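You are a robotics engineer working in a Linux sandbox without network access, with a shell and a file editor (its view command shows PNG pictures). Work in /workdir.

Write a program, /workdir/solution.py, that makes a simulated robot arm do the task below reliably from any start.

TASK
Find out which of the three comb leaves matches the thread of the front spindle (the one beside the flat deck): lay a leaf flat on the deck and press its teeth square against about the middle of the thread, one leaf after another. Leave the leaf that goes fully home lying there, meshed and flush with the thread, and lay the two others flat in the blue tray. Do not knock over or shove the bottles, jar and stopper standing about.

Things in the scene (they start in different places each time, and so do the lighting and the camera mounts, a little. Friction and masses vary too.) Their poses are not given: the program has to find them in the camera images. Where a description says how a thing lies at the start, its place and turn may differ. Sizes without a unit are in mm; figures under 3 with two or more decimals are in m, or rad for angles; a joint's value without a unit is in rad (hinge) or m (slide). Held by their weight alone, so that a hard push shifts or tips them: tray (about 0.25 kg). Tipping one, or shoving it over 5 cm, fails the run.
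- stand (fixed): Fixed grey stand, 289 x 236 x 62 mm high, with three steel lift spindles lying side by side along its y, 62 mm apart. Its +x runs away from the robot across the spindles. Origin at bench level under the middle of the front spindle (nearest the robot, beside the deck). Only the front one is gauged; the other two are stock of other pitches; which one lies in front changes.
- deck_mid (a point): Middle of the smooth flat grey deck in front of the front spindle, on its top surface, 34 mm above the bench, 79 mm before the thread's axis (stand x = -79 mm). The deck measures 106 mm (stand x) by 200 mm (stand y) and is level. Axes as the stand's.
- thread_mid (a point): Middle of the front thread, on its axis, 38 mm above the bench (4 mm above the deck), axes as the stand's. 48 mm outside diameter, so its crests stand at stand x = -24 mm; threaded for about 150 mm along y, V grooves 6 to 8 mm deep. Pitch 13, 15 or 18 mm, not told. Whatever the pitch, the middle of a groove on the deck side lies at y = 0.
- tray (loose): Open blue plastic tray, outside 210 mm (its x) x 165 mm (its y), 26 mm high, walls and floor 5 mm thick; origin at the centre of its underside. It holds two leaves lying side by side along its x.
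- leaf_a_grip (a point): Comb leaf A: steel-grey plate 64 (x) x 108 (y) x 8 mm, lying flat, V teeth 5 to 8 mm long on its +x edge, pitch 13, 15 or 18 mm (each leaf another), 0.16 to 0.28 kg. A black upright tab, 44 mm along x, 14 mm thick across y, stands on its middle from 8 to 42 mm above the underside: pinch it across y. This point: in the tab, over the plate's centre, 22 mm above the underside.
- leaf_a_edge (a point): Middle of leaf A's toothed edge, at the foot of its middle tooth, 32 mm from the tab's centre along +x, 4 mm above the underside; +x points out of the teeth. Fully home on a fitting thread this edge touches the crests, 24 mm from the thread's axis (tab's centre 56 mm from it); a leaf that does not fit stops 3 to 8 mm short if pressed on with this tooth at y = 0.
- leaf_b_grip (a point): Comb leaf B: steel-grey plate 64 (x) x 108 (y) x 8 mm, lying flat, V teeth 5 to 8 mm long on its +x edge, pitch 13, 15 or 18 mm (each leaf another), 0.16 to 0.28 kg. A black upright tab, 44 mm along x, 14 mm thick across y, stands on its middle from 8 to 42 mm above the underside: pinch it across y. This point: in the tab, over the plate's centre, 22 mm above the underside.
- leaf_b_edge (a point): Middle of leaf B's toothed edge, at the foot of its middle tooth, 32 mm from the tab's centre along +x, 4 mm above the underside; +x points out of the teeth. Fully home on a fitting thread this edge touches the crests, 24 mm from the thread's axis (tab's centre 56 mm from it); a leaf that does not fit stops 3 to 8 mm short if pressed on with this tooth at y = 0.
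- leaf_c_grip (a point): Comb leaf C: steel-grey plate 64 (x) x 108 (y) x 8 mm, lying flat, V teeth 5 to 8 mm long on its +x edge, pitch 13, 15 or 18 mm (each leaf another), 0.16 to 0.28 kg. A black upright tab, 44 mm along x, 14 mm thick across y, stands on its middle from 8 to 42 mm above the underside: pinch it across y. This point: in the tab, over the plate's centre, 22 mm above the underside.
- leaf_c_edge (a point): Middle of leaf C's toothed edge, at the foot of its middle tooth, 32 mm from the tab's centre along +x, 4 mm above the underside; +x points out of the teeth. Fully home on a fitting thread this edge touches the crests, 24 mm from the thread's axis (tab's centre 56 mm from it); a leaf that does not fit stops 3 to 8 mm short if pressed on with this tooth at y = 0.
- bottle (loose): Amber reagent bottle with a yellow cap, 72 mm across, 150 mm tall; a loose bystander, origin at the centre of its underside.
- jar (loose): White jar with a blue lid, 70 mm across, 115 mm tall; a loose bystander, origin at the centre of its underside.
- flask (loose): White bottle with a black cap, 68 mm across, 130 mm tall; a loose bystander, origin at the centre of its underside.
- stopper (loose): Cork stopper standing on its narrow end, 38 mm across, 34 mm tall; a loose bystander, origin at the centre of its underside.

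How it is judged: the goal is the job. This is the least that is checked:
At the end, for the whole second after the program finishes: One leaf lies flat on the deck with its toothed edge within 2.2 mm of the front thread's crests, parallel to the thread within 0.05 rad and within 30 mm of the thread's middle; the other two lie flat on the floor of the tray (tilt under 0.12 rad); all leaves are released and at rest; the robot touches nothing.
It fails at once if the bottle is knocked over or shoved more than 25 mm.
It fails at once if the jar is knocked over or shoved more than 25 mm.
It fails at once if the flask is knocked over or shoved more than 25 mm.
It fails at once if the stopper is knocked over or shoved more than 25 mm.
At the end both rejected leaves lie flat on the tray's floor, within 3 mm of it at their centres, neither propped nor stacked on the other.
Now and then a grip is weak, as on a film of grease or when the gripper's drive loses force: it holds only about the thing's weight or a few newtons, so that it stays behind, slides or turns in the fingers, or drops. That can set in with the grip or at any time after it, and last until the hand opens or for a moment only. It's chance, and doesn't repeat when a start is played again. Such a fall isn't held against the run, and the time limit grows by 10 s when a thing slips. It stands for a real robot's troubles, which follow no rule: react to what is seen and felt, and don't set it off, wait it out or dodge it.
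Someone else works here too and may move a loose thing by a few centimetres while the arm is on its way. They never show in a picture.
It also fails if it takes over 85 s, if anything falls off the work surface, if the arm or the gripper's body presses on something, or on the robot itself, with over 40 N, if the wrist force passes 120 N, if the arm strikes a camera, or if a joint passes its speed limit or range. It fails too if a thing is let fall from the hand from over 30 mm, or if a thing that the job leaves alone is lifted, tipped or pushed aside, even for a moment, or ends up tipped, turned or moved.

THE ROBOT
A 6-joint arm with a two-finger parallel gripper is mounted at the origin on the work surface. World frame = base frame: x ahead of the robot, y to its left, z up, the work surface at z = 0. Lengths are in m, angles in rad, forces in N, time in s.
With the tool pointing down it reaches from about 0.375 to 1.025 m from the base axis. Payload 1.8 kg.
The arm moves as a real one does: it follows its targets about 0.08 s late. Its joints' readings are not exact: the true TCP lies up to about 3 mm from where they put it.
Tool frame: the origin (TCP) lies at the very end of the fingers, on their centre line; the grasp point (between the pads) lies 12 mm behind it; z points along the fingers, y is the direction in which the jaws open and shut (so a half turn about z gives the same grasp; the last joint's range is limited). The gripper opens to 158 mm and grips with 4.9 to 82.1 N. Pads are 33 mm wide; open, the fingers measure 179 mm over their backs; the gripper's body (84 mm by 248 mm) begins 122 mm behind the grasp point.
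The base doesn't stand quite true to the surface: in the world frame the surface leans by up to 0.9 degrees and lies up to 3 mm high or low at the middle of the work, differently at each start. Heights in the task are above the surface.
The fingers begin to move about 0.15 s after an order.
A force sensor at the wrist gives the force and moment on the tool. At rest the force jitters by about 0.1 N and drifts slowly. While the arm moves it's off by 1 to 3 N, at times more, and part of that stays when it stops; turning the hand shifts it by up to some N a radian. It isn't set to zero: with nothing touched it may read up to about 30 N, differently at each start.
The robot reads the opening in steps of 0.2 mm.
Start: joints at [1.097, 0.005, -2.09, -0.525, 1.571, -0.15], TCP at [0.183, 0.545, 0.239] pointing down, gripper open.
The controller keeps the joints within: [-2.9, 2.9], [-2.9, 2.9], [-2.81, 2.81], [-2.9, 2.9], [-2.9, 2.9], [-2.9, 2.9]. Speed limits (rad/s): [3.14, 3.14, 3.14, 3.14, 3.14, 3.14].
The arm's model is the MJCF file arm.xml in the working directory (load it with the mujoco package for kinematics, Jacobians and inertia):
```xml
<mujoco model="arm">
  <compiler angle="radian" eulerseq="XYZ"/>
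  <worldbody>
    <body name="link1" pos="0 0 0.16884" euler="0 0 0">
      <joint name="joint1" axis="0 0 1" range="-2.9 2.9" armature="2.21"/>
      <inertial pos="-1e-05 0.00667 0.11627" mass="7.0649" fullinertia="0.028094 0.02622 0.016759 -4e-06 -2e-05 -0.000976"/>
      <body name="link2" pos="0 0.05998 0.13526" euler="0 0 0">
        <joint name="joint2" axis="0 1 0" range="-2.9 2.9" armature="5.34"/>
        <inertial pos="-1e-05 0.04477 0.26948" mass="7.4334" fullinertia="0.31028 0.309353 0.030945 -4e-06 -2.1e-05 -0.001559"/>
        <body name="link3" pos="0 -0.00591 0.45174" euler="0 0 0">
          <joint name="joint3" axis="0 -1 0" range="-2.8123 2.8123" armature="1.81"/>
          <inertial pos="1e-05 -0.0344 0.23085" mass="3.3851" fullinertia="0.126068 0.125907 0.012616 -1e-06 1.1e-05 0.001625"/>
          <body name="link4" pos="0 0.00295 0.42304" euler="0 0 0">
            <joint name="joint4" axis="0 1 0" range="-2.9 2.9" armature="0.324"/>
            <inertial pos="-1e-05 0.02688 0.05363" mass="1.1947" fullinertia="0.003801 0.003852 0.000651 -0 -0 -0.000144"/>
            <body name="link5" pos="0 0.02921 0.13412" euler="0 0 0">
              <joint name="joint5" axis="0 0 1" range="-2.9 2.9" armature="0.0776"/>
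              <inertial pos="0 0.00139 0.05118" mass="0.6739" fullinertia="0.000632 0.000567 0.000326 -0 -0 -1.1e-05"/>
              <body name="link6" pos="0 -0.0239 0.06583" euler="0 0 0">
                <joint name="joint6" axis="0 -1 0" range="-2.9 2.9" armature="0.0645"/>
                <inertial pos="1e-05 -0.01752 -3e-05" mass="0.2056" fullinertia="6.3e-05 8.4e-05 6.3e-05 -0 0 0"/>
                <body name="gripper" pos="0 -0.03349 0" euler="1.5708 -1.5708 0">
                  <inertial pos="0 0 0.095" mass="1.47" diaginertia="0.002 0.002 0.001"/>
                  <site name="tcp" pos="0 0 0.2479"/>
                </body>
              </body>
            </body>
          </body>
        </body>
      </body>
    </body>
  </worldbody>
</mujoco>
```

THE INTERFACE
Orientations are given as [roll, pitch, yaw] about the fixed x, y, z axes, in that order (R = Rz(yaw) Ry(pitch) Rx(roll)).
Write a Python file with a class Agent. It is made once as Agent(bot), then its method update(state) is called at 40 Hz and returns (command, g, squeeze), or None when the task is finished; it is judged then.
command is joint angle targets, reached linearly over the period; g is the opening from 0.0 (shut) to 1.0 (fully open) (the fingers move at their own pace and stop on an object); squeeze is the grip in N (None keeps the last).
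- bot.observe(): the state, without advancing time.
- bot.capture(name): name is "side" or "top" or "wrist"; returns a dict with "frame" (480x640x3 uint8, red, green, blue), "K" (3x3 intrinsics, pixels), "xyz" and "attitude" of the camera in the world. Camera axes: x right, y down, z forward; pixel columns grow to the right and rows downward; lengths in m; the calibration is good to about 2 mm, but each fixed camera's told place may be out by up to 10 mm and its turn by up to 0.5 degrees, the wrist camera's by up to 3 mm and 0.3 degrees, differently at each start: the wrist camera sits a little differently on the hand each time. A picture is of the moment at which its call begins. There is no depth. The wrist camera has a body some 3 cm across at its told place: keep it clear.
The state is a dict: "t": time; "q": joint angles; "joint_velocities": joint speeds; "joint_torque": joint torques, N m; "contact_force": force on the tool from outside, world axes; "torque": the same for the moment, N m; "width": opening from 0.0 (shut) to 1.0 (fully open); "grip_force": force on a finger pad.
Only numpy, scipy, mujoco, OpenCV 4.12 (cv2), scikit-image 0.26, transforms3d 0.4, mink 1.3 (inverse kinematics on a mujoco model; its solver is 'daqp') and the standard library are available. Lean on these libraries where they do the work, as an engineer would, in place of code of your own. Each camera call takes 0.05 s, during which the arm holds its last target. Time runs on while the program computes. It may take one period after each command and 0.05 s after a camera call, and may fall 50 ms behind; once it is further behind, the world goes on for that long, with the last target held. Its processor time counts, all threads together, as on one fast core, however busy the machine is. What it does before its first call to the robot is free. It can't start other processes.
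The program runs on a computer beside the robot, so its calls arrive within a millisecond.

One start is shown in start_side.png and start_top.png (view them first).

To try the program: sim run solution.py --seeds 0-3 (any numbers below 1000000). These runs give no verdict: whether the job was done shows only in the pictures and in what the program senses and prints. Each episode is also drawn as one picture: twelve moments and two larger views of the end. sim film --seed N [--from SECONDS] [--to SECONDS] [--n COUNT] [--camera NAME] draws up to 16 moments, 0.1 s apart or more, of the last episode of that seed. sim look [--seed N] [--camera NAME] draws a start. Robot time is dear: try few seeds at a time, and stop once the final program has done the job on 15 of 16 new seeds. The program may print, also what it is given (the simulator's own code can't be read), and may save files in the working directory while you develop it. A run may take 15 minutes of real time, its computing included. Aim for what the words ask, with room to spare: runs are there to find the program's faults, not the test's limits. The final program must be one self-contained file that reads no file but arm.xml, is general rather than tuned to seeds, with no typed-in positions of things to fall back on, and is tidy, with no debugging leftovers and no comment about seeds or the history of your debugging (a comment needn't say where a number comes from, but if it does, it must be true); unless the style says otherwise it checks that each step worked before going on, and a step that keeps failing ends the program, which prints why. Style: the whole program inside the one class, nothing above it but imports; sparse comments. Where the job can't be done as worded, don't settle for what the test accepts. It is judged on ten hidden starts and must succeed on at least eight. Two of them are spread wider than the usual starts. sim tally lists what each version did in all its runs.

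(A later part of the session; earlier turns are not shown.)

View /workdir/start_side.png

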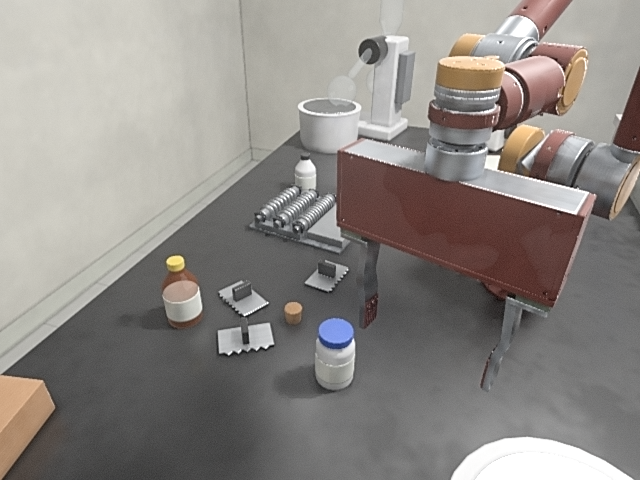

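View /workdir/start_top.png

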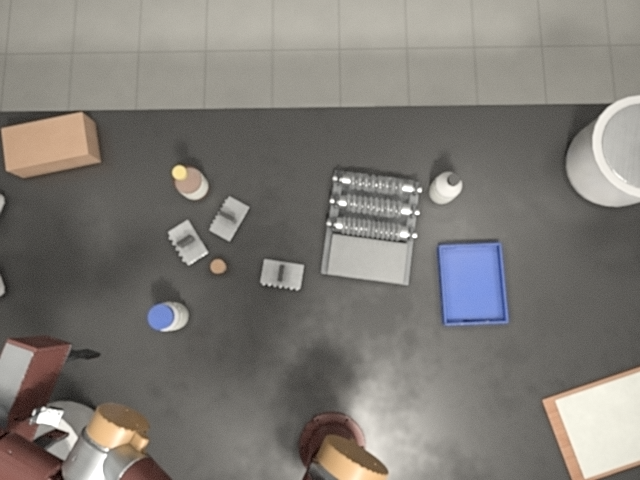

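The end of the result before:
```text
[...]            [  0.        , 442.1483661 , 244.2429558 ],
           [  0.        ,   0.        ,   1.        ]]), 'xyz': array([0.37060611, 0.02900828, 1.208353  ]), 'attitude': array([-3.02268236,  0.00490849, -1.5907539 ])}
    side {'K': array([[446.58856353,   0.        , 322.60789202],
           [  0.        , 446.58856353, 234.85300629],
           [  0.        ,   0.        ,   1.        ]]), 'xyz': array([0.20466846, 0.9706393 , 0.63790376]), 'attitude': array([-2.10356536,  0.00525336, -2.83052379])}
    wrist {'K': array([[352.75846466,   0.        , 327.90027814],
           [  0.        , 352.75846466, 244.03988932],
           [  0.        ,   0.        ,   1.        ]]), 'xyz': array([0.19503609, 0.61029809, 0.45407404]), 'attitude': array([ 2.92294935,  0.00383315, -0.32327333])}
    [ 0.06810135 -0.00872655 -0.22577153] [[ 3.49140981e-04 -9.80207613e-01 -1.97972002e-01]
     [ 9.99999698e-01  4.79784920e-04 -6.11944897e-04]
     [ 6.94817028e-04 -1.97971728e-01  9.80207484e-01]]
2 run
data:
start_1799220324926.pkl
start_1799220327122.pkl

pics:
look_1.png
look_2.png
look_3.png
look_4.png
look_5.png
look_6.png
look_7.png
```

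```bash
cd /workdir; cat > dev/base.py <<'E'
import numpy as np, mujoco, pickle, time, os, mink, cv2
from scipy.spatial.transform import Rotation as Ro
class Base:
    def __init__(s,bot):
        s.bot=bot
        s.m=mujoco.MjModel.from_xml_path('arm.xml'); s.d=mujoco.MjData(s.m)
        s.cfg=mink.Configuration(s.m); s.task=mink.FrameTask('tcp','site',1.,1.)
        s.st=bot.observe(); s.q=s.st['q'].copy(); s.g=1.; s.sq=40
        p,R=s.fk(s.q); s.pose=np.r_[p,np.arctan2(R[1,0],R[0,0])]
        s.gen=s.run(); s.log=[]; s.pics={}
    def fk(s,q):
        s.d.qpos[:]=q; mujoco.mj_kinematics(s.m,s.d); return s.d.site_xpos[0].copy(), s.d.site_xmat[0].reshape(3,3).copy()
    def ik(s,pose):
        R=Ro.from_euler('xyz',[np.pi,0,pose[3]]).as_matrix()
        s.task.set_target(mink.SE3.from_rotation_and_translation(mink.SO3.from_matrix(R),pose[:3]))
        s.cfg.update(s.q)
        for _ in range(3): s.cfg.integrate_inplace(mink.solve_ik(s.cfg,[s.task],1.,'daqp',1e-9,limits=[]),1.)
        return s.cfg.q.copy()
    def move(s,pose,T):
        a=s.pose.copy(); b=np.array(pose,float); n=int(T*40)
        for i in range(1,n+1):
            u=i/n; s.pose=a+(b-a)*(u**3*(10-15*u+6*u*u)); s.q=s.ik(s.pose); yield
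    def wait(s,T):
        for i in range(int(T*40)): yield
    def snap(s,tag,n='wrist'):
        st=s.bot.observe(); c=s.bot.capture(n); c['q']=st['q']; s.pics[tag]=c; return c
    def update(s,st):
        s.st=st
        s.log.append(np.r_[st['t'],s.pose,s.fk(st['q'])[0],st['contact_force'],st['torque'],st['width'],st['grip_force'],s.q,st['q']])
        try: next(s.gen)
        except StopIteration:
            pickle.dump((s.pics,np.array(s.log)),open(f'data/{s.name}.pkl','wb'))
            for k,c in s.pics.items(): cv2.imwrite(f'data/{s.name}_{k}.png',c['frame'][...,::-1])
            return None
        return s.q,s.g,s.sq
E
cat dev/base.py > dev/e1.py; cat >> dev/e1.py <<'E'
class Agent(Base):
    name='e1'
    def run(s):
        c=s.snap('top','top')
        def bp(u,v,z):
            r=Ro.from_euler('xyz',c['attitude']).as_matrix()@np.linalg.solve(c['K'],[u,v,1]); return c['xyz']+r*(z-c['xyz'][2])/r[2]
        L=[bp(*p,.008) for p in [(229,218),(187,242),(282,274)]]; D=bp(367,258,.034); T=bp(473,283,.026); print(L,D,T)
        s.g=.3
        yield from s.move([.45,.3,.25,0],1.5); yield from s.wait(.5); s.snap('ov')
        yield from s.move([*L[0][:2],.12,1.0],1.5); yield from s.wait(.5); s.snap('l0')
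        yield from s.move([*L[2][:2],.08,-2.5],2.5); yield from s.wait(.5); s.snap('l2')
        yield from s.move([*D[:2],.2,-.1],2.); yield from s.wait(.5); s.snap('d20'); s.snap('top2','top'); s.snap('side2','side')
        yield from s.move([*D[:2],.1,-.1],1.); yield from s.wait(.5); s.snap('d10')
        yield from s.move([*D[:2],.055,-.1],1.); yield from s.wait(.5); s.snap('d05')
        yield from s.move([*D[:2],.1,-.1],.6)
        yield from s.move([*T[:2],.1,0],1.2); yield from s.wait(1); s.snap('t10')
E
sim run dev/e1.py --seeds 0
cat > dev/mont.py <<'E'
import sys,cv2,numpy as np
im=[cv2.imread(f) for f in sys.argv[2:]]; n=int(sys.argv[1])
while len(im)%n: im.append(im[0]*0)
cv2.imwrite('/workdir/m.png',np.vstack([np.hstack(im[i:i+n]) for i in range(0,len(im),n)]))
E
python dev/mont.py 2 data/e1_{ov,l0,l2,d20,d10,d05,t10,top2}.png
```

View /workdir/m.png

```text
seed 0: ran (17.17 s, 0.07 s of it while the program computed)
  peaks (forces smoothed over 0.04 s; joint_speed as a share of its limit): {'wrist_N': 2.43, 'joint_speed': 0.85}
  printed:
    [array([0.59761388, 0.2601155 , 0.008     ]), array([0.53304867, 0.37284035, 0.008     ]), array([0.44388674, 0.11582806, 0.008     ])] [ 0.48206877 -0.1098484   0.034     ] [ 0.41403487 -0.38678755  0.026     ]
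seed 0 drawn, picture: /workdir/pics/film_3_0.png
1 run
```

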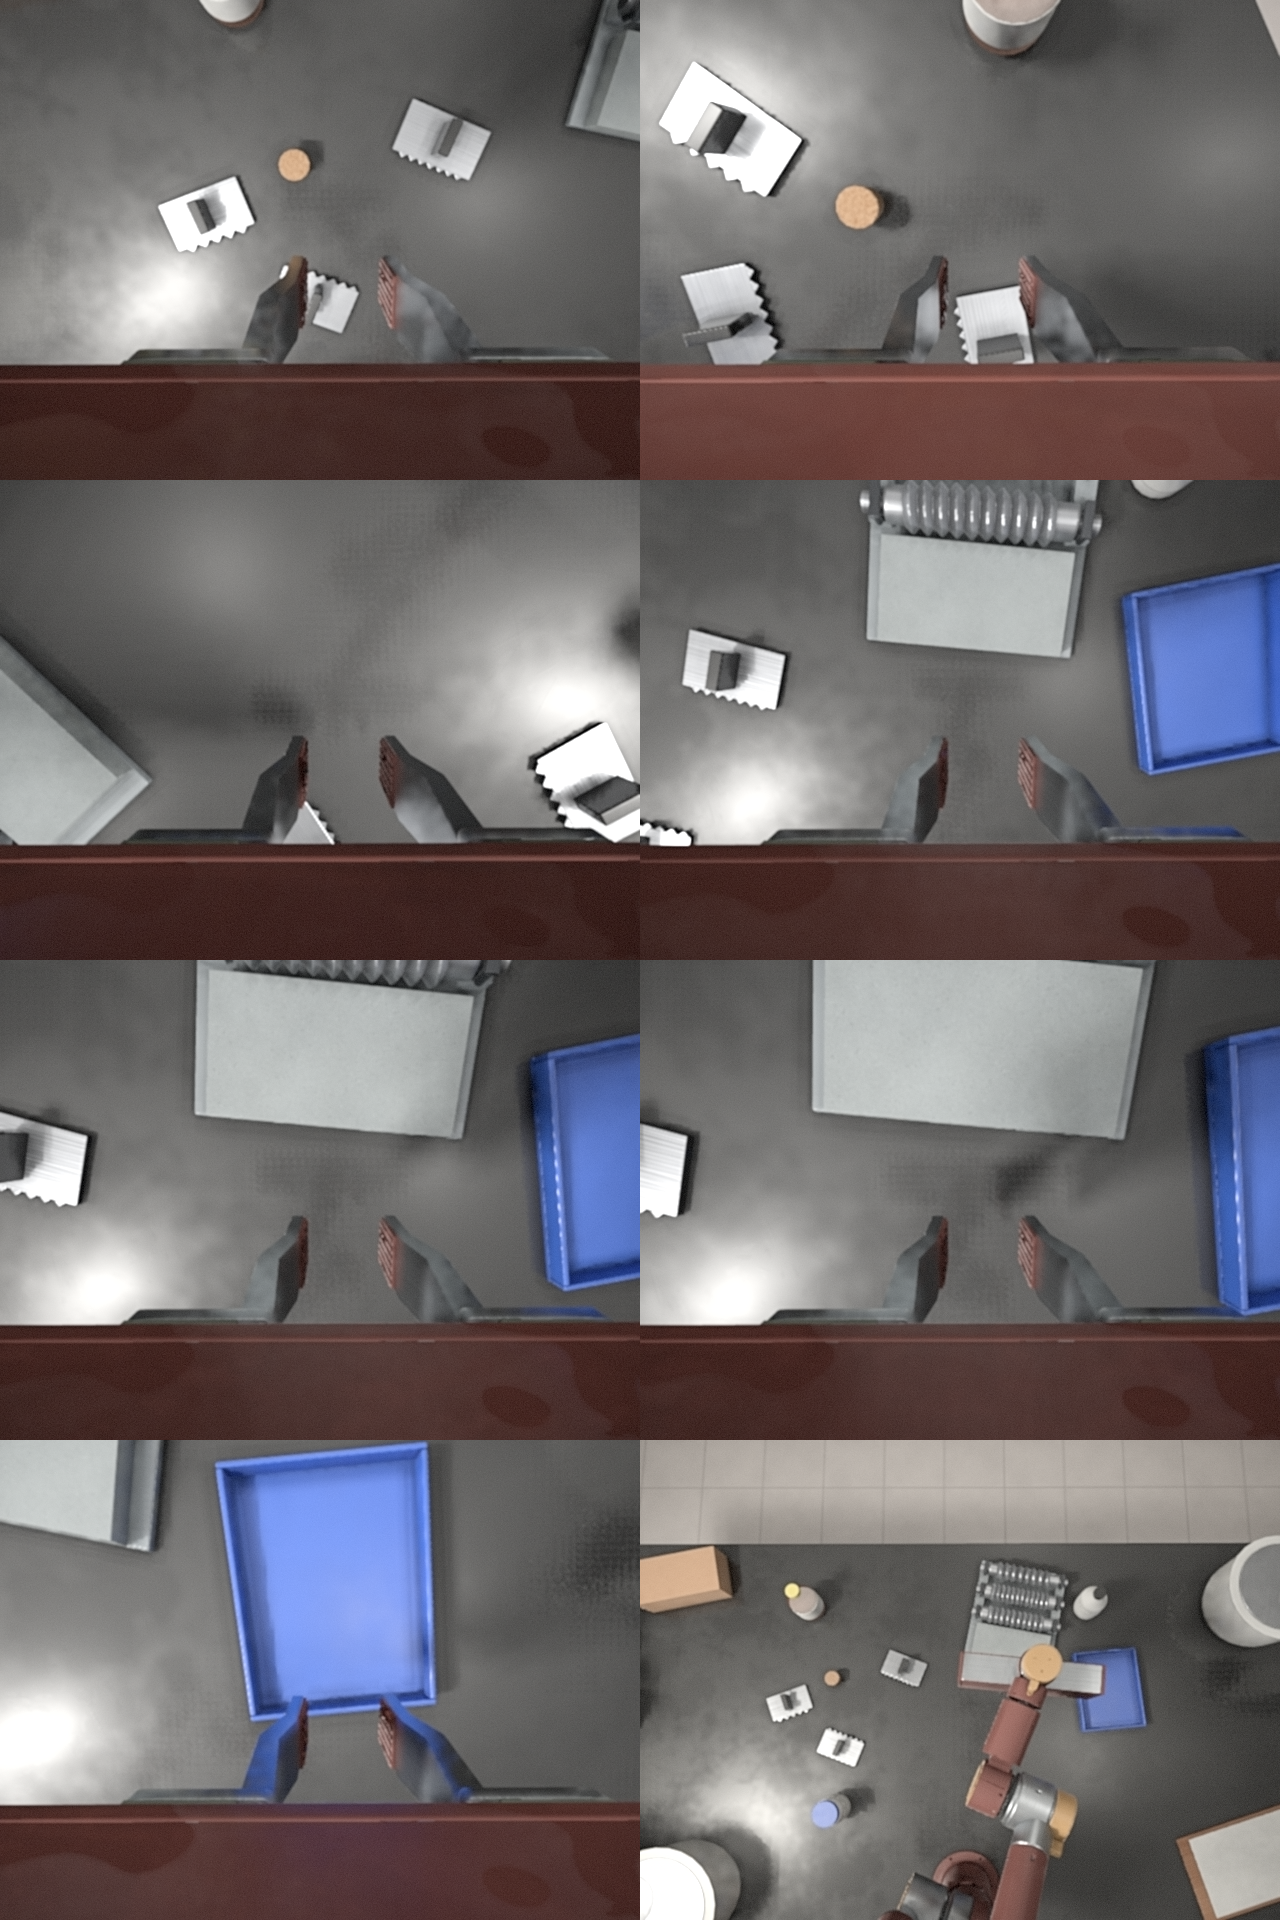

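```bash
cd /workdir; python -c "
import matplotlib; print(matplotlib.__version__)"; python - <<'E'
import pickle,numpy as np
np.set_printoptions(precision=2,suppress=True,linewidth=200)
p,L=pickle.load(open('data/e1.pkl','rb'))
for r in L[::8]: print('%.2f'%r[0],r[1:5],(r[5:8]-r[1:4])*1e3,r[8:11],r[11:14],'%.3f'%r[14])
E
```

View /workdir/data/e1_top.png

View /workdir/pics/film_3_0.png

```text
0.00 [0.18 0.54 0.24 1.25] [0. 0. 0.] [ 2.22  4.1  -6.86] [ 0.1  -0.13 -0.04] 1.000
0.25 [0.19 0.54 0.24 1.22] [-4.84  4.92  2.01] [ 0.71  5.29 -6.45] [ 0.23  0.03 -0.03] 0.958
0.45 [0.21 0.51 0.24 1.1 ] [-14.06  12.12  -0.14] [ 1.35  5.14 -6.52] [ 0.18  0.03 -0.03] 0.607
0.65 [0.27 0.47 0.24 0.85] [-20.1   21.37   1.53] [ 1.21  6.36 -6.51] [ 0.16 -0.04 -0.04] 0.315
0.85 [0.33 0.41 0.24 0.55] [-22.25  23.66   1.89] [ 2.55  2.91 -6.73] [ 0.05 -0.09 -0.05] 0.300
1.05 [0.39 0.35 0.25 0.26] [-18.82  19.05   1.08] [ 3.76  3.97 -6.08] [ 0.03 -0.22 -0.03] 0.300
1.25 [0.43 0.31 0.25 0.07] [-11.13  10.08   2.47] [ 3.53  2.72 -6.34] [-0.08 -0.19 -0.04] 0.300
1.45 [0.45 0.3  0.25 0.  ] [-2.77  1.88  1.97] [ 3.42  2.55 -6.73] [-0.04 -0.16 -0.01] 0.300
1.65 [0.45 0.3  0.25 0.  ] [-0.52  0.18  0.57] [ 2.57  4.38 -6.88] [ 0.08 -0.05 -0.01] 0.300
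1.85 [0.45 0.3  0.25 0.  ] [-0.23  0.18  0.15] [ 2.91  4.14 -7.16] [ 0.04 -0.06 -0.01] 0.300
2.05 [0.45 0.3  0.25 0.  ] [-0.16  0.21 -0.  ] [ 2.74  3.72 -7.26] [ 0.04 -0.06 -0.02] 0.300
2.30 [0.45 0.3  0.25 0.02] [-2.6   0.77  1.69] [ 2.04  4.56 -6.22] [ 0.07 -0.04 -0.02] 0.300
2.50 [0.47 0.3  0.23 0.12] [-8.84  1.46  5.13] [ 1.56  3.79 -6.49] [ 0.06 -0.03 -0.01] 0.300
2.70 [0.5  0.29 0.21 0.32] [-13.15   2.79   8.96] [ 1.91  4.73 -7.3 ] [ 0.06 -0.05 -0.03] 0.300
2.90 [0.53 0.28 0.18 0.56] [-14.77   3.06   9.61] [ 2.92  3.34 -6.44] [ 0.06 -0.1  -0.04] 0.300
3.10 [0.57 0.27 0.15 0.79] [-12.94   2.2    6.81] [ 3.41  4.96 -6.77] [ 0.07 -0.16 -0.02] 0.300
3.30 [0.59 0.26 0.13 0.94] [-8.46  0.64  1.79] [ 2.97  3.59 -7.82] [ 0.06 -0.18 -0.03] 0.300
3.50 [0.6  0.26 0.12 1.  ] [-3.62 -0.71 -2.78] [ 2.93  4.4  -7.8 ] [ 0.08 -0.19 -0.04] 0.300
3.70 [0.6  0.26 0.12 1.  ] [-0.53 -0.05 -1.7 ] [ 2.37  4.57 -6.55] [ 0.11 -0.16 -0.04] 0.300
3.90 [0.6  0.26 0.12 1.  ] [-0.15 -0.06 -1.5 ] [ 2.37  3.92 -6.91] [ 0.09 -0.13 -0.04] 0.300
4.10 [0.6  0.26 0.12 1.  ] [-0.1  -0.13 -1.52] [ 2.26  4.06 -6.81] [ 0.08 -0.15 -0.05] 0.300
4.35 [0.6  0.26 0.12 0.98] [1.33 0.74 0.43] [ 2.29  3.8  -7.35] [ 0.06 -0.12 -0.04] 0.300
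4.55 [0.59 0.26 0.12 0.89] [4.29 3.   2.59] [ 3.07  4.89 -7.1 ] [ 0.08 -0.13 -0.04] 0.300
4.75 [0.58 0.25 0.12 0.67] [6.11 4.8  3.01] [ 2.46  3.46 -6.31] [ 0.07 -0.14 -0.03] 0.300
4.95 [0.57 0.23 0.11 0.33] [8.1  6.55 3.66] [ 3.18  4.32 -6.87] [ 0.07 -0.12 -0.02] 0.300
5.15 [ 0.55  0.21  0.11 -0.11] [9.74 7.85 4.29] [ 0.86  3.4  -8.03] [ 0.05 -0.07  0.  ] 0.300
5.35 [ 0.53  0.19  0.1  -0.62] [10.73  8.48  4.77] [ 2.94  3.69 -5.92] [ 0.05 -0.04  0.  ] 0.300
5.55 [ 0.5   0.17  0.1  -1.14] [10.94  8.34  5.02] [ 2.36  3.84 -5.46] [0.07 0.01 0.02] 0.300
5.75 [ 0.48  0.15  0.09 -1.62] [10.36  7.44  5.03] [ 2.35  2.42 -6.48] [0.07 0.03 0.04] 0.300
5.95 [ 0.47  0.14  0.09 -2.02] [9.09 5.91 4.81] [ 3.    3.03 -6.32] [0.07 0.04 0.02] 0.300
6.15 [ 0.45  0.12  0.08 -2.3 ] [7.39 4.03 4.45] [ 1.52  3.29 -6.52] [0.11 0.03 0.02] 0.300
6.35 [ 0.45  0.12  0.08 -2.45] [5.65 2.17 4.05] [ 1.41  3.06 -6.48] [0.13 0.04 0.02] 0.300
6.55 [ 0.44  0.12  0.08 -2.5 ] [4.29 0.82 3.66] [ 1.5   2.94 -6.75] [ 0.14 -0.01  0.03] 0.300
6.75 [ 0.44  0.12  0.08 -2.5 ] [1.81 0.25 2.01] [ 1.93  3.66 -6.72] [ 0.15 -0.01  0.03] 0.300
6.95 [ 0.44  0.12  0.08 -2.5 ] [1.03 0.14 1.53] [ 1.58  3.68 -6.79] [ 0.16 -0.01  0.04] 0.300
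7.15 [ 0.44  0.12  0.08 -2.5 ] [0.75 0.07 1.35] [ 1.51  3.55 -7.08] [ 0.15 -0.02  0.02] 0.300
7.40 [ 0.44  0.11  0.08 -2.48] [ 0.29  1.42 -0.2 ] [ 1.64  3.5  -6.48] [ 0.15 -0.    0.02] 0.300
7.60 [ 0.45  0.1   0.09 -2.36] [-0.74  5.31 -4.46] [ 2.02  4.2  -7.35] [ 0.22 -0.04  0.01] 0.300
7.80 [ 0.45  0.08  0.1  -2.11] [-5.38  9.8  -9.54] [ 1.64  4.43 -7.47] [0.19 0.05 0.03] 0.300
8.00 [ 0.46  0.04  0.12 -1.74] [ -5.77  13.57 -11.46] [ 1.06  3.36 -7.12] [ 0.15 -0.01  0.03] 0.300
8.20 [ 0.46  0.    0.14 -1.3 ] [ -5.82  15.41 -12.45] [ 1.15  3.98 -6.66] [ 0.11 -0.02  0.03] 0.300
8.40 [ 0.47 -0.04  0.16 -0.86] [ -5.38  14.8  -12.22] [ 2.39  2.75 -5.8 ] [ 0.05 -0.01  0.05] 0.300
8.60 [ 0.48 -0.07  0.18 -0.49] [ -4.64  11.94 -10.93] [ 2.94  2.37 -7.26] [-0.01 -0.06  0.03] 0.300
8.80 [ 0.48 -0.1   0.19 -0.24] [-3.78  7.63 -8.94] [ 3.18  3.34 -7.07] [-0.02 -0.07 -0.  ] 0.300
9.00 [ 0.48 -0.11  0.2  -0.12] [-3.07  3.33 -6.91] [ 2.46  2.76 -6.23] [-0.01 -0.07  0.01] 0.300
9.20 [ 0.48 -0.11  0.2  -0.1 ] [-2.84  1.02 -5.33] [ 2.43  3.3  -7.46] [ 0.01 -0.04 -0.02] 0.300
9.40 [ 0.48 -0.11  0.2  -0.1 ] [-0.76  0.24 -1.6 ] [ 2.67  3.77 -6.81] [ 0.04 -0.07  0.  ] 0.300
9.60 [ 0.48 -0.11  0.2  -0.1 ] [-0.25 -0.02 -0.44] [ 2.73  3.53 -6.81] [ 0.03 -0.07 -0.  ] 0.300
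9.95 [ 0.48 -0.11  0.2  -0.1 ] [-0.04 -0.1   0.81] [ 2.6   3.57 -6.79] [ 0.03 -0.06 -0.01] 0.300
10.15 [ 0.48 -0.11  0.18 -0.1 ] [ 3.53 -1.61 14.08] [ 3.49  3.83 -4.57] [-0.   -0.15 -0.  ] 0.300
10.35 [ 0.48 -0.11  0.15 -0.1 ] [ 2.2  -0.99 16.85] [ 2.59  2.94 -6.91] [ 0.03 -0.05 -0.02] 0.300
10.55 [ 0.48 -0.11  0.12 -0.1 ] [ 1.73 -0.86 13.14] [ 2.98  3.65 -7.04] [ 0.05 -0.05 -0.01] 0.300
10.75 [ 0.48 -0.11  0.1  -0.1 ] [ 1.36 -0.76  4.58] [ 2.24  3.35 -7.49] [ 0.03 -0.06 -0.01] 0.300
10.95 [ 0.48 -0.11  0.1  -0.1 ] [ 1.42 -0.69  1.53] [ 2.56  3.79 -6.74] [ 0.06 -0.06 -0.01] 0.300
11.15 [ 0.48 -0.11  0.1  -0.1 ] [ 0.65 -0.38  0.94] [ 2.4   3.72 -7.29] [ 0.06 -0.05  0.  ] 0.300
11.35 [ 0.48 -0.11  0.1  -0.1 ] [ 0.2  -0.24  0.34] [ 2.18  3.6  -7.14] [ 0.03 -0.04 -0.02] 0.300
11.60 [ 0.48 -0.11  0.1  -0.1 ] [ 0.37 -0.25  2.1 ] [ 2.29  3.69 -6.53] [ 0.04 -0.06 -0.01] 0.300
11.80 [ 0.48 -0.11  0.09 -0.1 ] [ 0.39 -0.24  5.23] [ 2.69  3.82 -6.33] [ 0.06 -0.06  0.  ] 0.300
12.00 [ 0.48 -0.11  0.07 -0.1 ] [-0.14 -0.05  5.1 ] [ 2.73  3.26 -7.32] [ 0.03 -0.09 -0.01] 0.300
12.20 [ 0.48 -0.11  0.06 -0.1 ] [-0.43  0.04  2.15] [ 2.7   3.51 -6.95] [ 0.03 -0.07 -0.02] 0.300
12.40 [ 0.48 -0.11  0.06 -0.1 ] [-0.12 -0.07 -0.22] [ 2.16  3.96 -6.95] [ 0.05 -0.05 -0.01] 0.300
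12.60 [ 0.48 -0.11  0.06 -0.1 ] [ 0.1  -0.16 -0.07] [ 2.74  3.91 -6.84] [ 0.07 -0.04 -0.01] 0.300
12.80 [ 0.48 -0.11  0.06 -0.1 ] [ 0.17 -0.16 -0.03] [ 2.53  4.13 -6.74] [ 0.06 -0.04 -0.01] 0.300
13.05 [ 0.48 -0.11  0.06 -0.1 ] [ 0.26 -0.2  -1.55] [ 2.73  3.73 -6.69] [ 0.05 -0.07 -0.02] 0.300
13.25 [ 0.48 -0.11  0.08 -0.1 ] [ -4.14   1.65 -13.52] [ 1.84  4.16 -8.21] [ 0.07  0.01 -0.01] 0.300
13.45 [ 0.48 -0.11  0.1  -0.1 ] [-2.28  0.9  -7.09] [ 2.37  4.23 -4.98] [ 0.02 -0.07 -0.02] 0.300
13.65 [ 0.48 -0.11  0.1  -0.1 ] [-1.54  2.1  -1.63] [ 2.62  3.69 -7.23] [ 0.04 -0.07 -0.01] 0.300
13.85 [ 0.48 -0.14  0.1  -0.09] [ 2.98 16.24 -0.96] [ 2.6   5.62 -6.52] [ 0.23 -0.12 -0.02] 0.300
14.05 [ 0.46 -0.21  0.1  -0.07] [ 7.69 29.    1.72] [ 2.57  6.   -6.34] [ 0.21 -0.12 -0.01] 0.300
14.25 [ 0.44 -0.29  0.1  -0.03] [ 8.4  30.75  2.12] [ 2.91  3.33 -7.23] [ 0.03 -0.06 -0.02] 0.300
14.45 [ 0.42 -0.36  0.1  -0.01] [ 5.61 19.84  2.01] [ 2.11  2.61 -7.41] [-0.09 -0.03 -0.  ] 0.300
14.65 [ 0.41 -0.39  0.1  -0.  ] [1.36 4.47 1.62] [ 1.92  1.86 -6.79] [-0.12 -0.01 -0.02] 0.300
14.85 [ 0.41 -0.39  0.1   0.  ] [0.06 0.84 0.33] [ 2.59  3.92 -7.07] [ 0.08 -0.07 -0.01] 0.300
15.05 [ 0.41 -0.39  0.1   0.  ] [-0.09  0.93 -0.12] [ 2.53  3.85 -6.84] [ 0.07 -0.06 -0.01] 0.300
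15.25 [ 0.41 -0.39  0.1   0.  ] [0.3  0.26 0.15] [ 2.39  3.75 -6.72] [ 0.03 -0.07 -0.01] 0.300
15.45 [ 0.41 -0.39  0.1   0.  ] [0.05 0.07 0.02] [ 2.55  3.81 -6.8 ] [ 0.02 -0.05 -0.01] 0.300
15.65 [ 0.41 -0.39  0.1   0.  ] [-0.18 -0.18  0.  ] [ 2.62  3.45 -6.93] [ 0.03 -0.06 -0.01] 0.300
Traceback (most recent call last):
  File "<string>", line 2, in <module>
    import matplotlib; print(matplotlib.__version__)
    ^^^^^^^^^^^^^^^^^
ModuleNotFoundError: No module named 'matplotlib'
```

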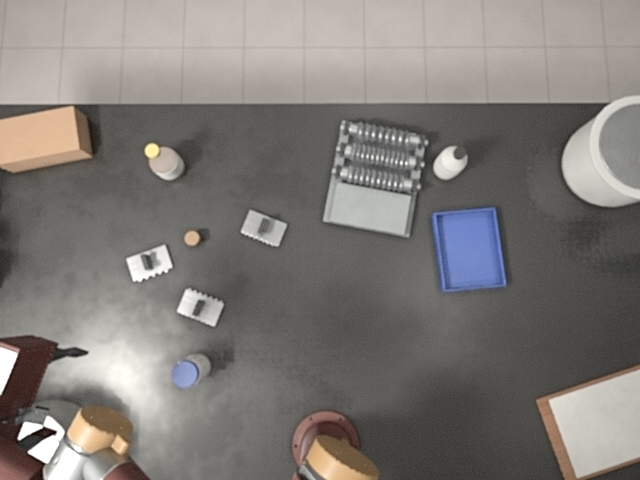

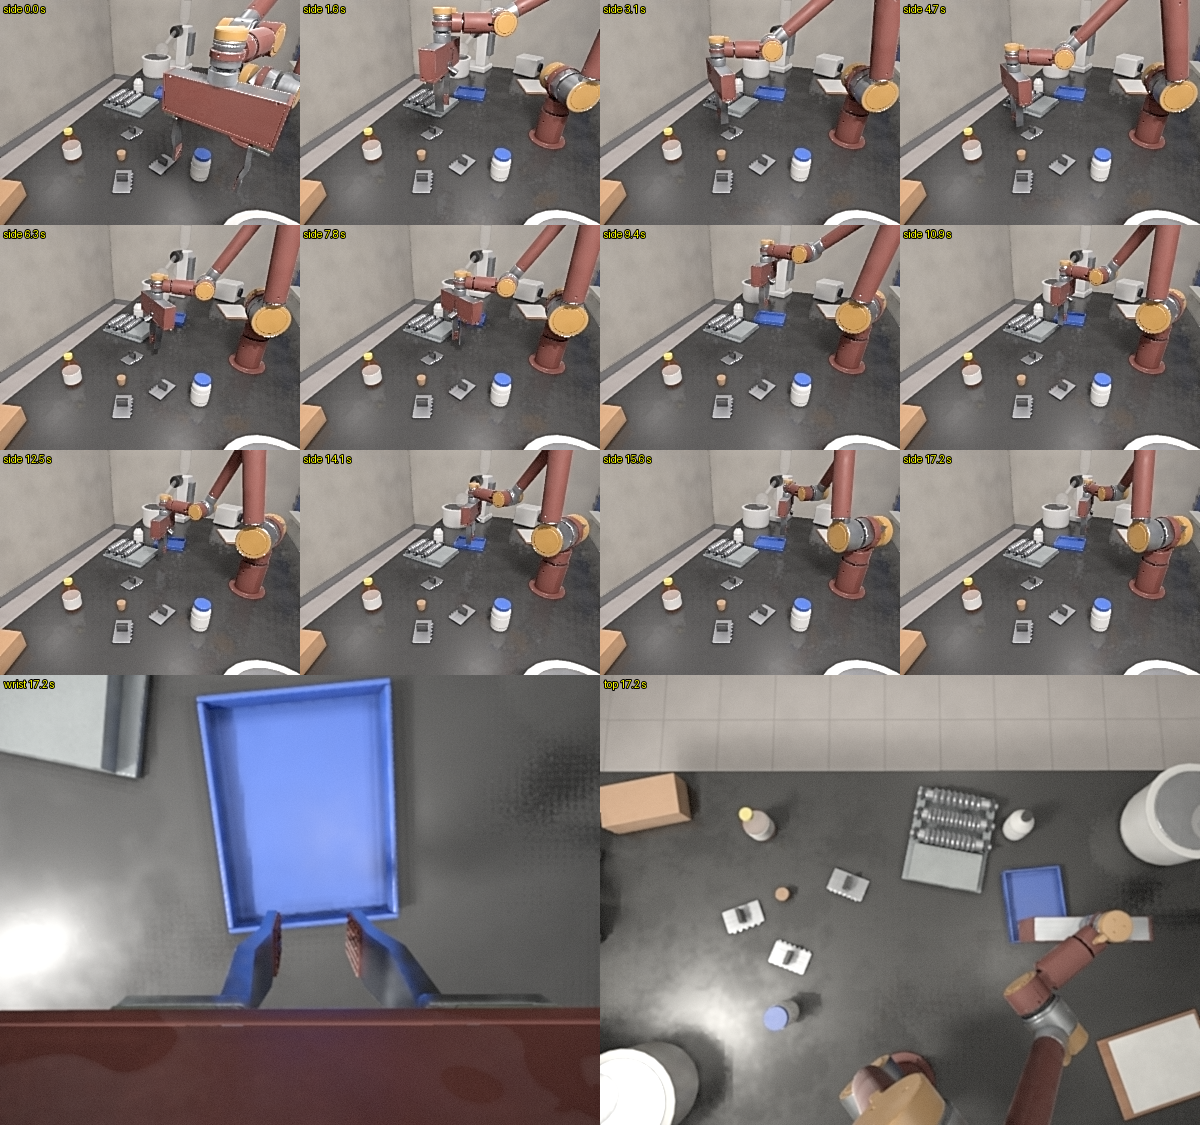

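```bash
cd /workdir; cat > dev/rect.py <<'E'
import numpy as np,cv2,pickle
from scipy.spatial.transform import Rotation as Ro
def bp(c,u,v,z):
    r=Ro.from_euler('xyz',c['attitude']).as_matrix()@np.linalg.solve(c['K'],[u,v,1]); return c['xyz']+r*(z-c['xyz'][2])/r[2]
def rect(c,x,y,yaw,z,w,h,res,grid=0):
    # up = +x, left = +y
    R=Ro.from_euler('xyz',c['attitude']).as_matrix(); ex=np.array([np.cos(yaw),np.sin(yaw),0]); ey=np.array([-ex[1],ex[0],0])
    W,H=int(w/res),int(h/res)
    o=np.array([x,y,z])+ex*h/2+ey*w/2
    M=c['K']@R.T@np.c_[-ey*res,-ex*res,o-c['xyz']]
    im=cv2.warpPerspective(c['frame'],M,(W,H),flags=cv2.INTER_CUBIC|cv2.WARP_INVERSE_MAP)[...,::-1].copy()
    if grid:
        for k in range(-30,31):
            for j in range(-30,31):
                cv2.circle(im,(int(round(W/2+k*grid/res)),int(round(H/2+j*grid/res))),1 if k or j else 3,(0,0,255),-1)
    return im
E
python - <<'E'
import sys; sys.path.insert(0,'dev')
from rect import *
p,L=pickle.load(open('data/e1.pkl','rb'))
o=[]
for k,u,v,yaw in [('ov',442,139,2.66),('ov',207,214,-2.7),('l0',90,130,-2.7),('l0',90,318,-.3),('d20',95,190,2.7),('d10',10,195,2.7)]:
    P=bp(p[k],u,v,.008); print(P); o.append(rect(p[k],*P[:2],yaw,.008,.15,.12,.0003,.01))
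P=bp(p['d20'],332,110,.034);print(P)
cv2.imwrite('m.png',np.vstack([np.hstack(o[:3]),np.hstack(o[3:]),rect(p['d20'],P[0]+.03,P[1],-.18,.034,.3,.2,.0002,.01)]))
E
```

View /workdir/m.png

```text
[0.56214502 0.16313248 0.008     ]
[0.46557435 0.47039045 0.008     ]
[0.46430318 0.47341012 0.008     ]
[0.34444735 0.33196411 0.008     ]
[0.55964234 0.16641799 0.008     ]
[0.56118453 0.17808762 0.008     ]
[ 0.61622426 -0.11880025  0.034     ]
Traceback (most recent call last):
  File "<stdin>", line 8, in <module>
ValueError: all the input array dimensions except for the concatenation axis must match exactly, but along dimension 1, the array at index 0 has size 1500 and the array at index 2 has size 1499
```

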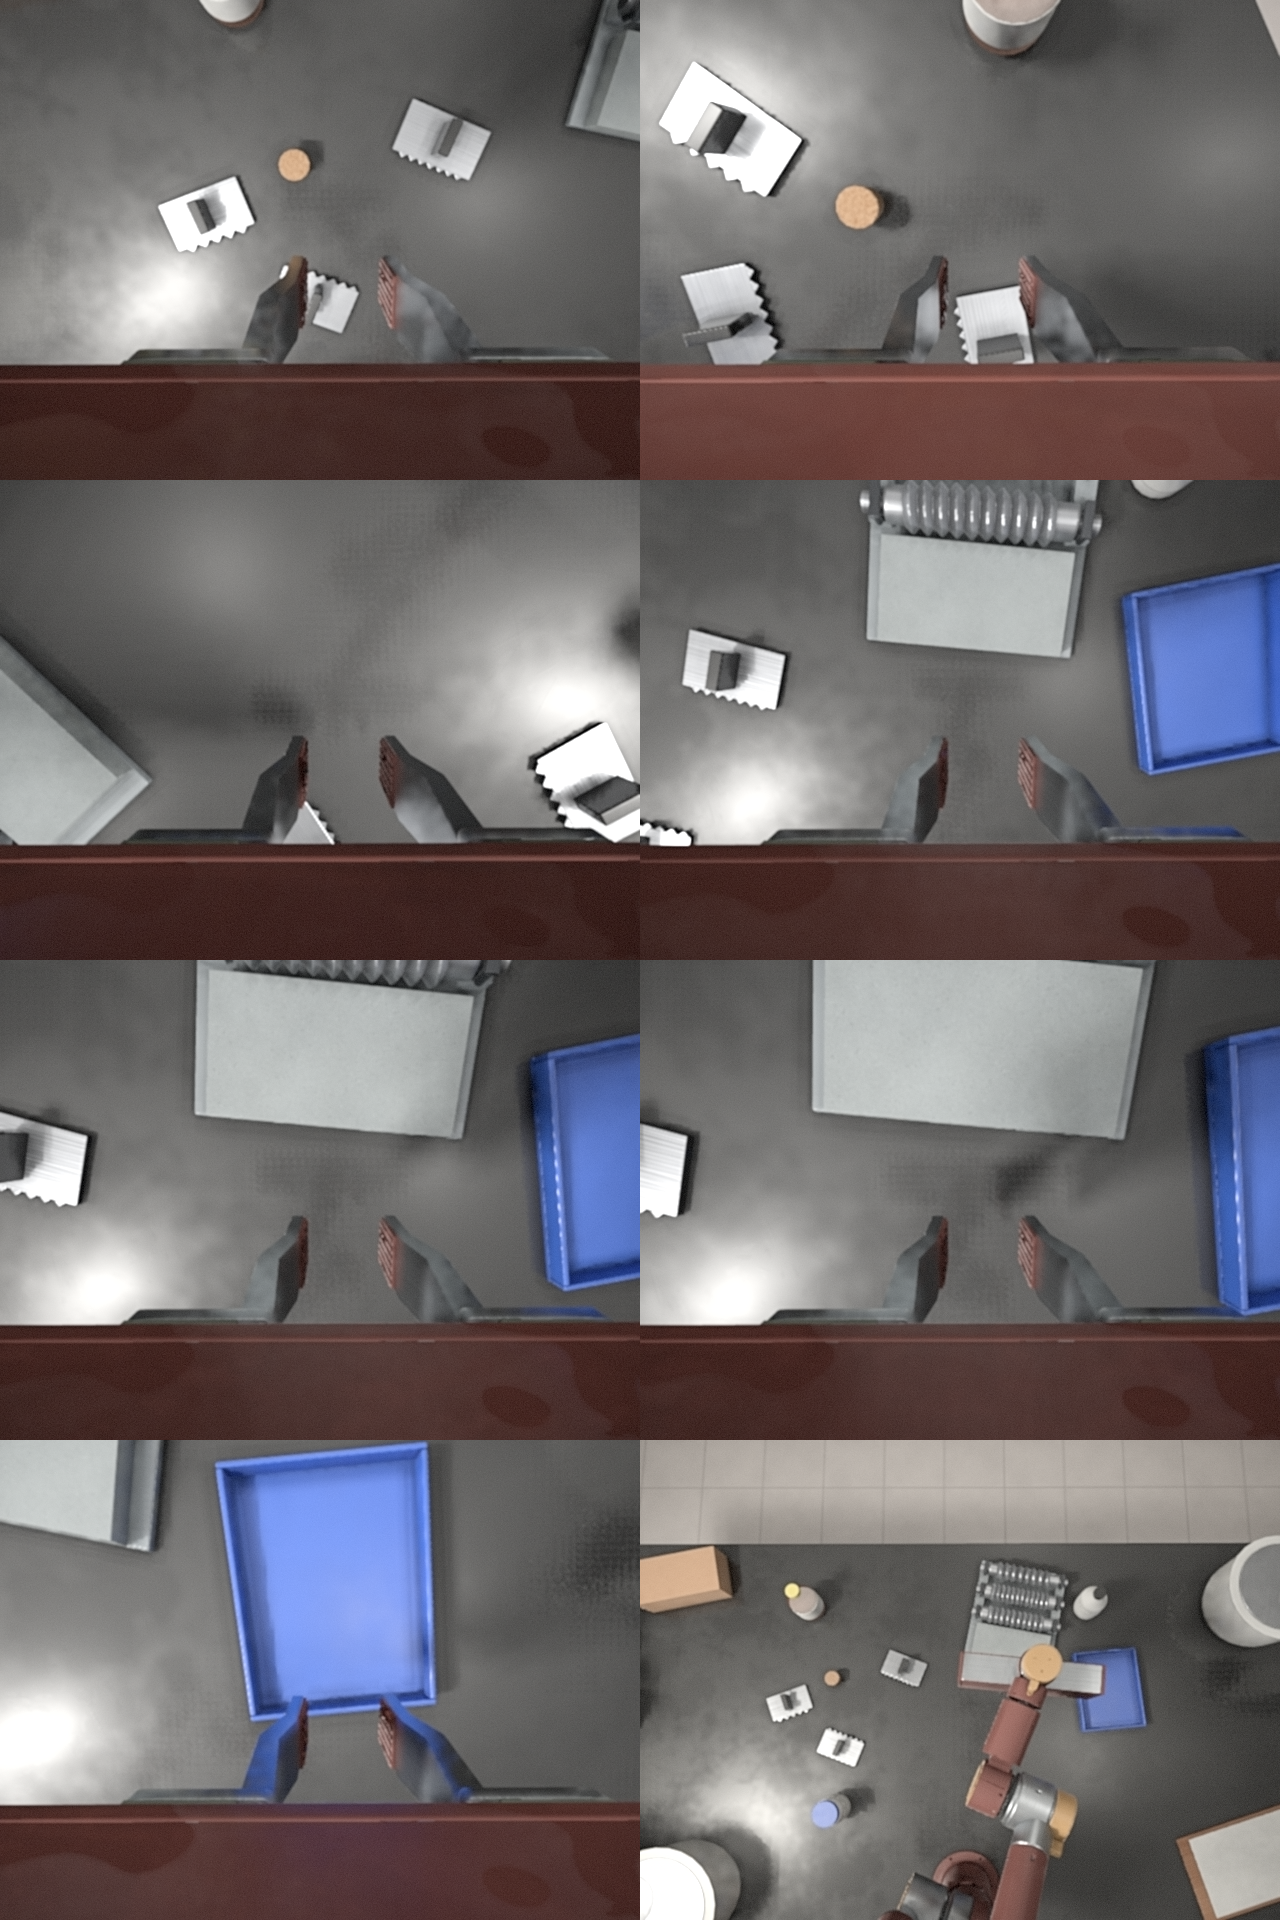

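```bash
cd /workdir; sed -i 's/W,H=int(w\/res),int(h\/res)/W,H=round(w\/res),round(h\/res)/' dev/rect.py; python - <<'E'
import sys; sys.path.insert(0,'dev')
from rect import *
p,L=pickle.load(open('data/e1.pkl','rb'))
o=[]
for k,u,v,yaw in [('ov',442,139,2.72),('ov',207,214,-2.75),('l0',90,130,-2.75),('l0',90,318,-.35),('d20',95,190,2.72),('d10',10,195,2.72)]:
    P=bp(p[k],u,v,.008); o.append(rect(p[k],*P[:2],yaw,.008,.15,.12,.0003,.01))
P=bp(p['d20'],332,110,.034);print(P)
cv2.imwrite('m.png',np.vstack([np.hstack(o[:3]),np.hstack(o[3:]),rect(p['d20'],P[0]+.03,P[1],-.18,.034,.3,.2,.0002,.01)]))
E
```

View /workdir/m.png

```text
[ 0.61622426 -0.11880025  0.034     ]
```

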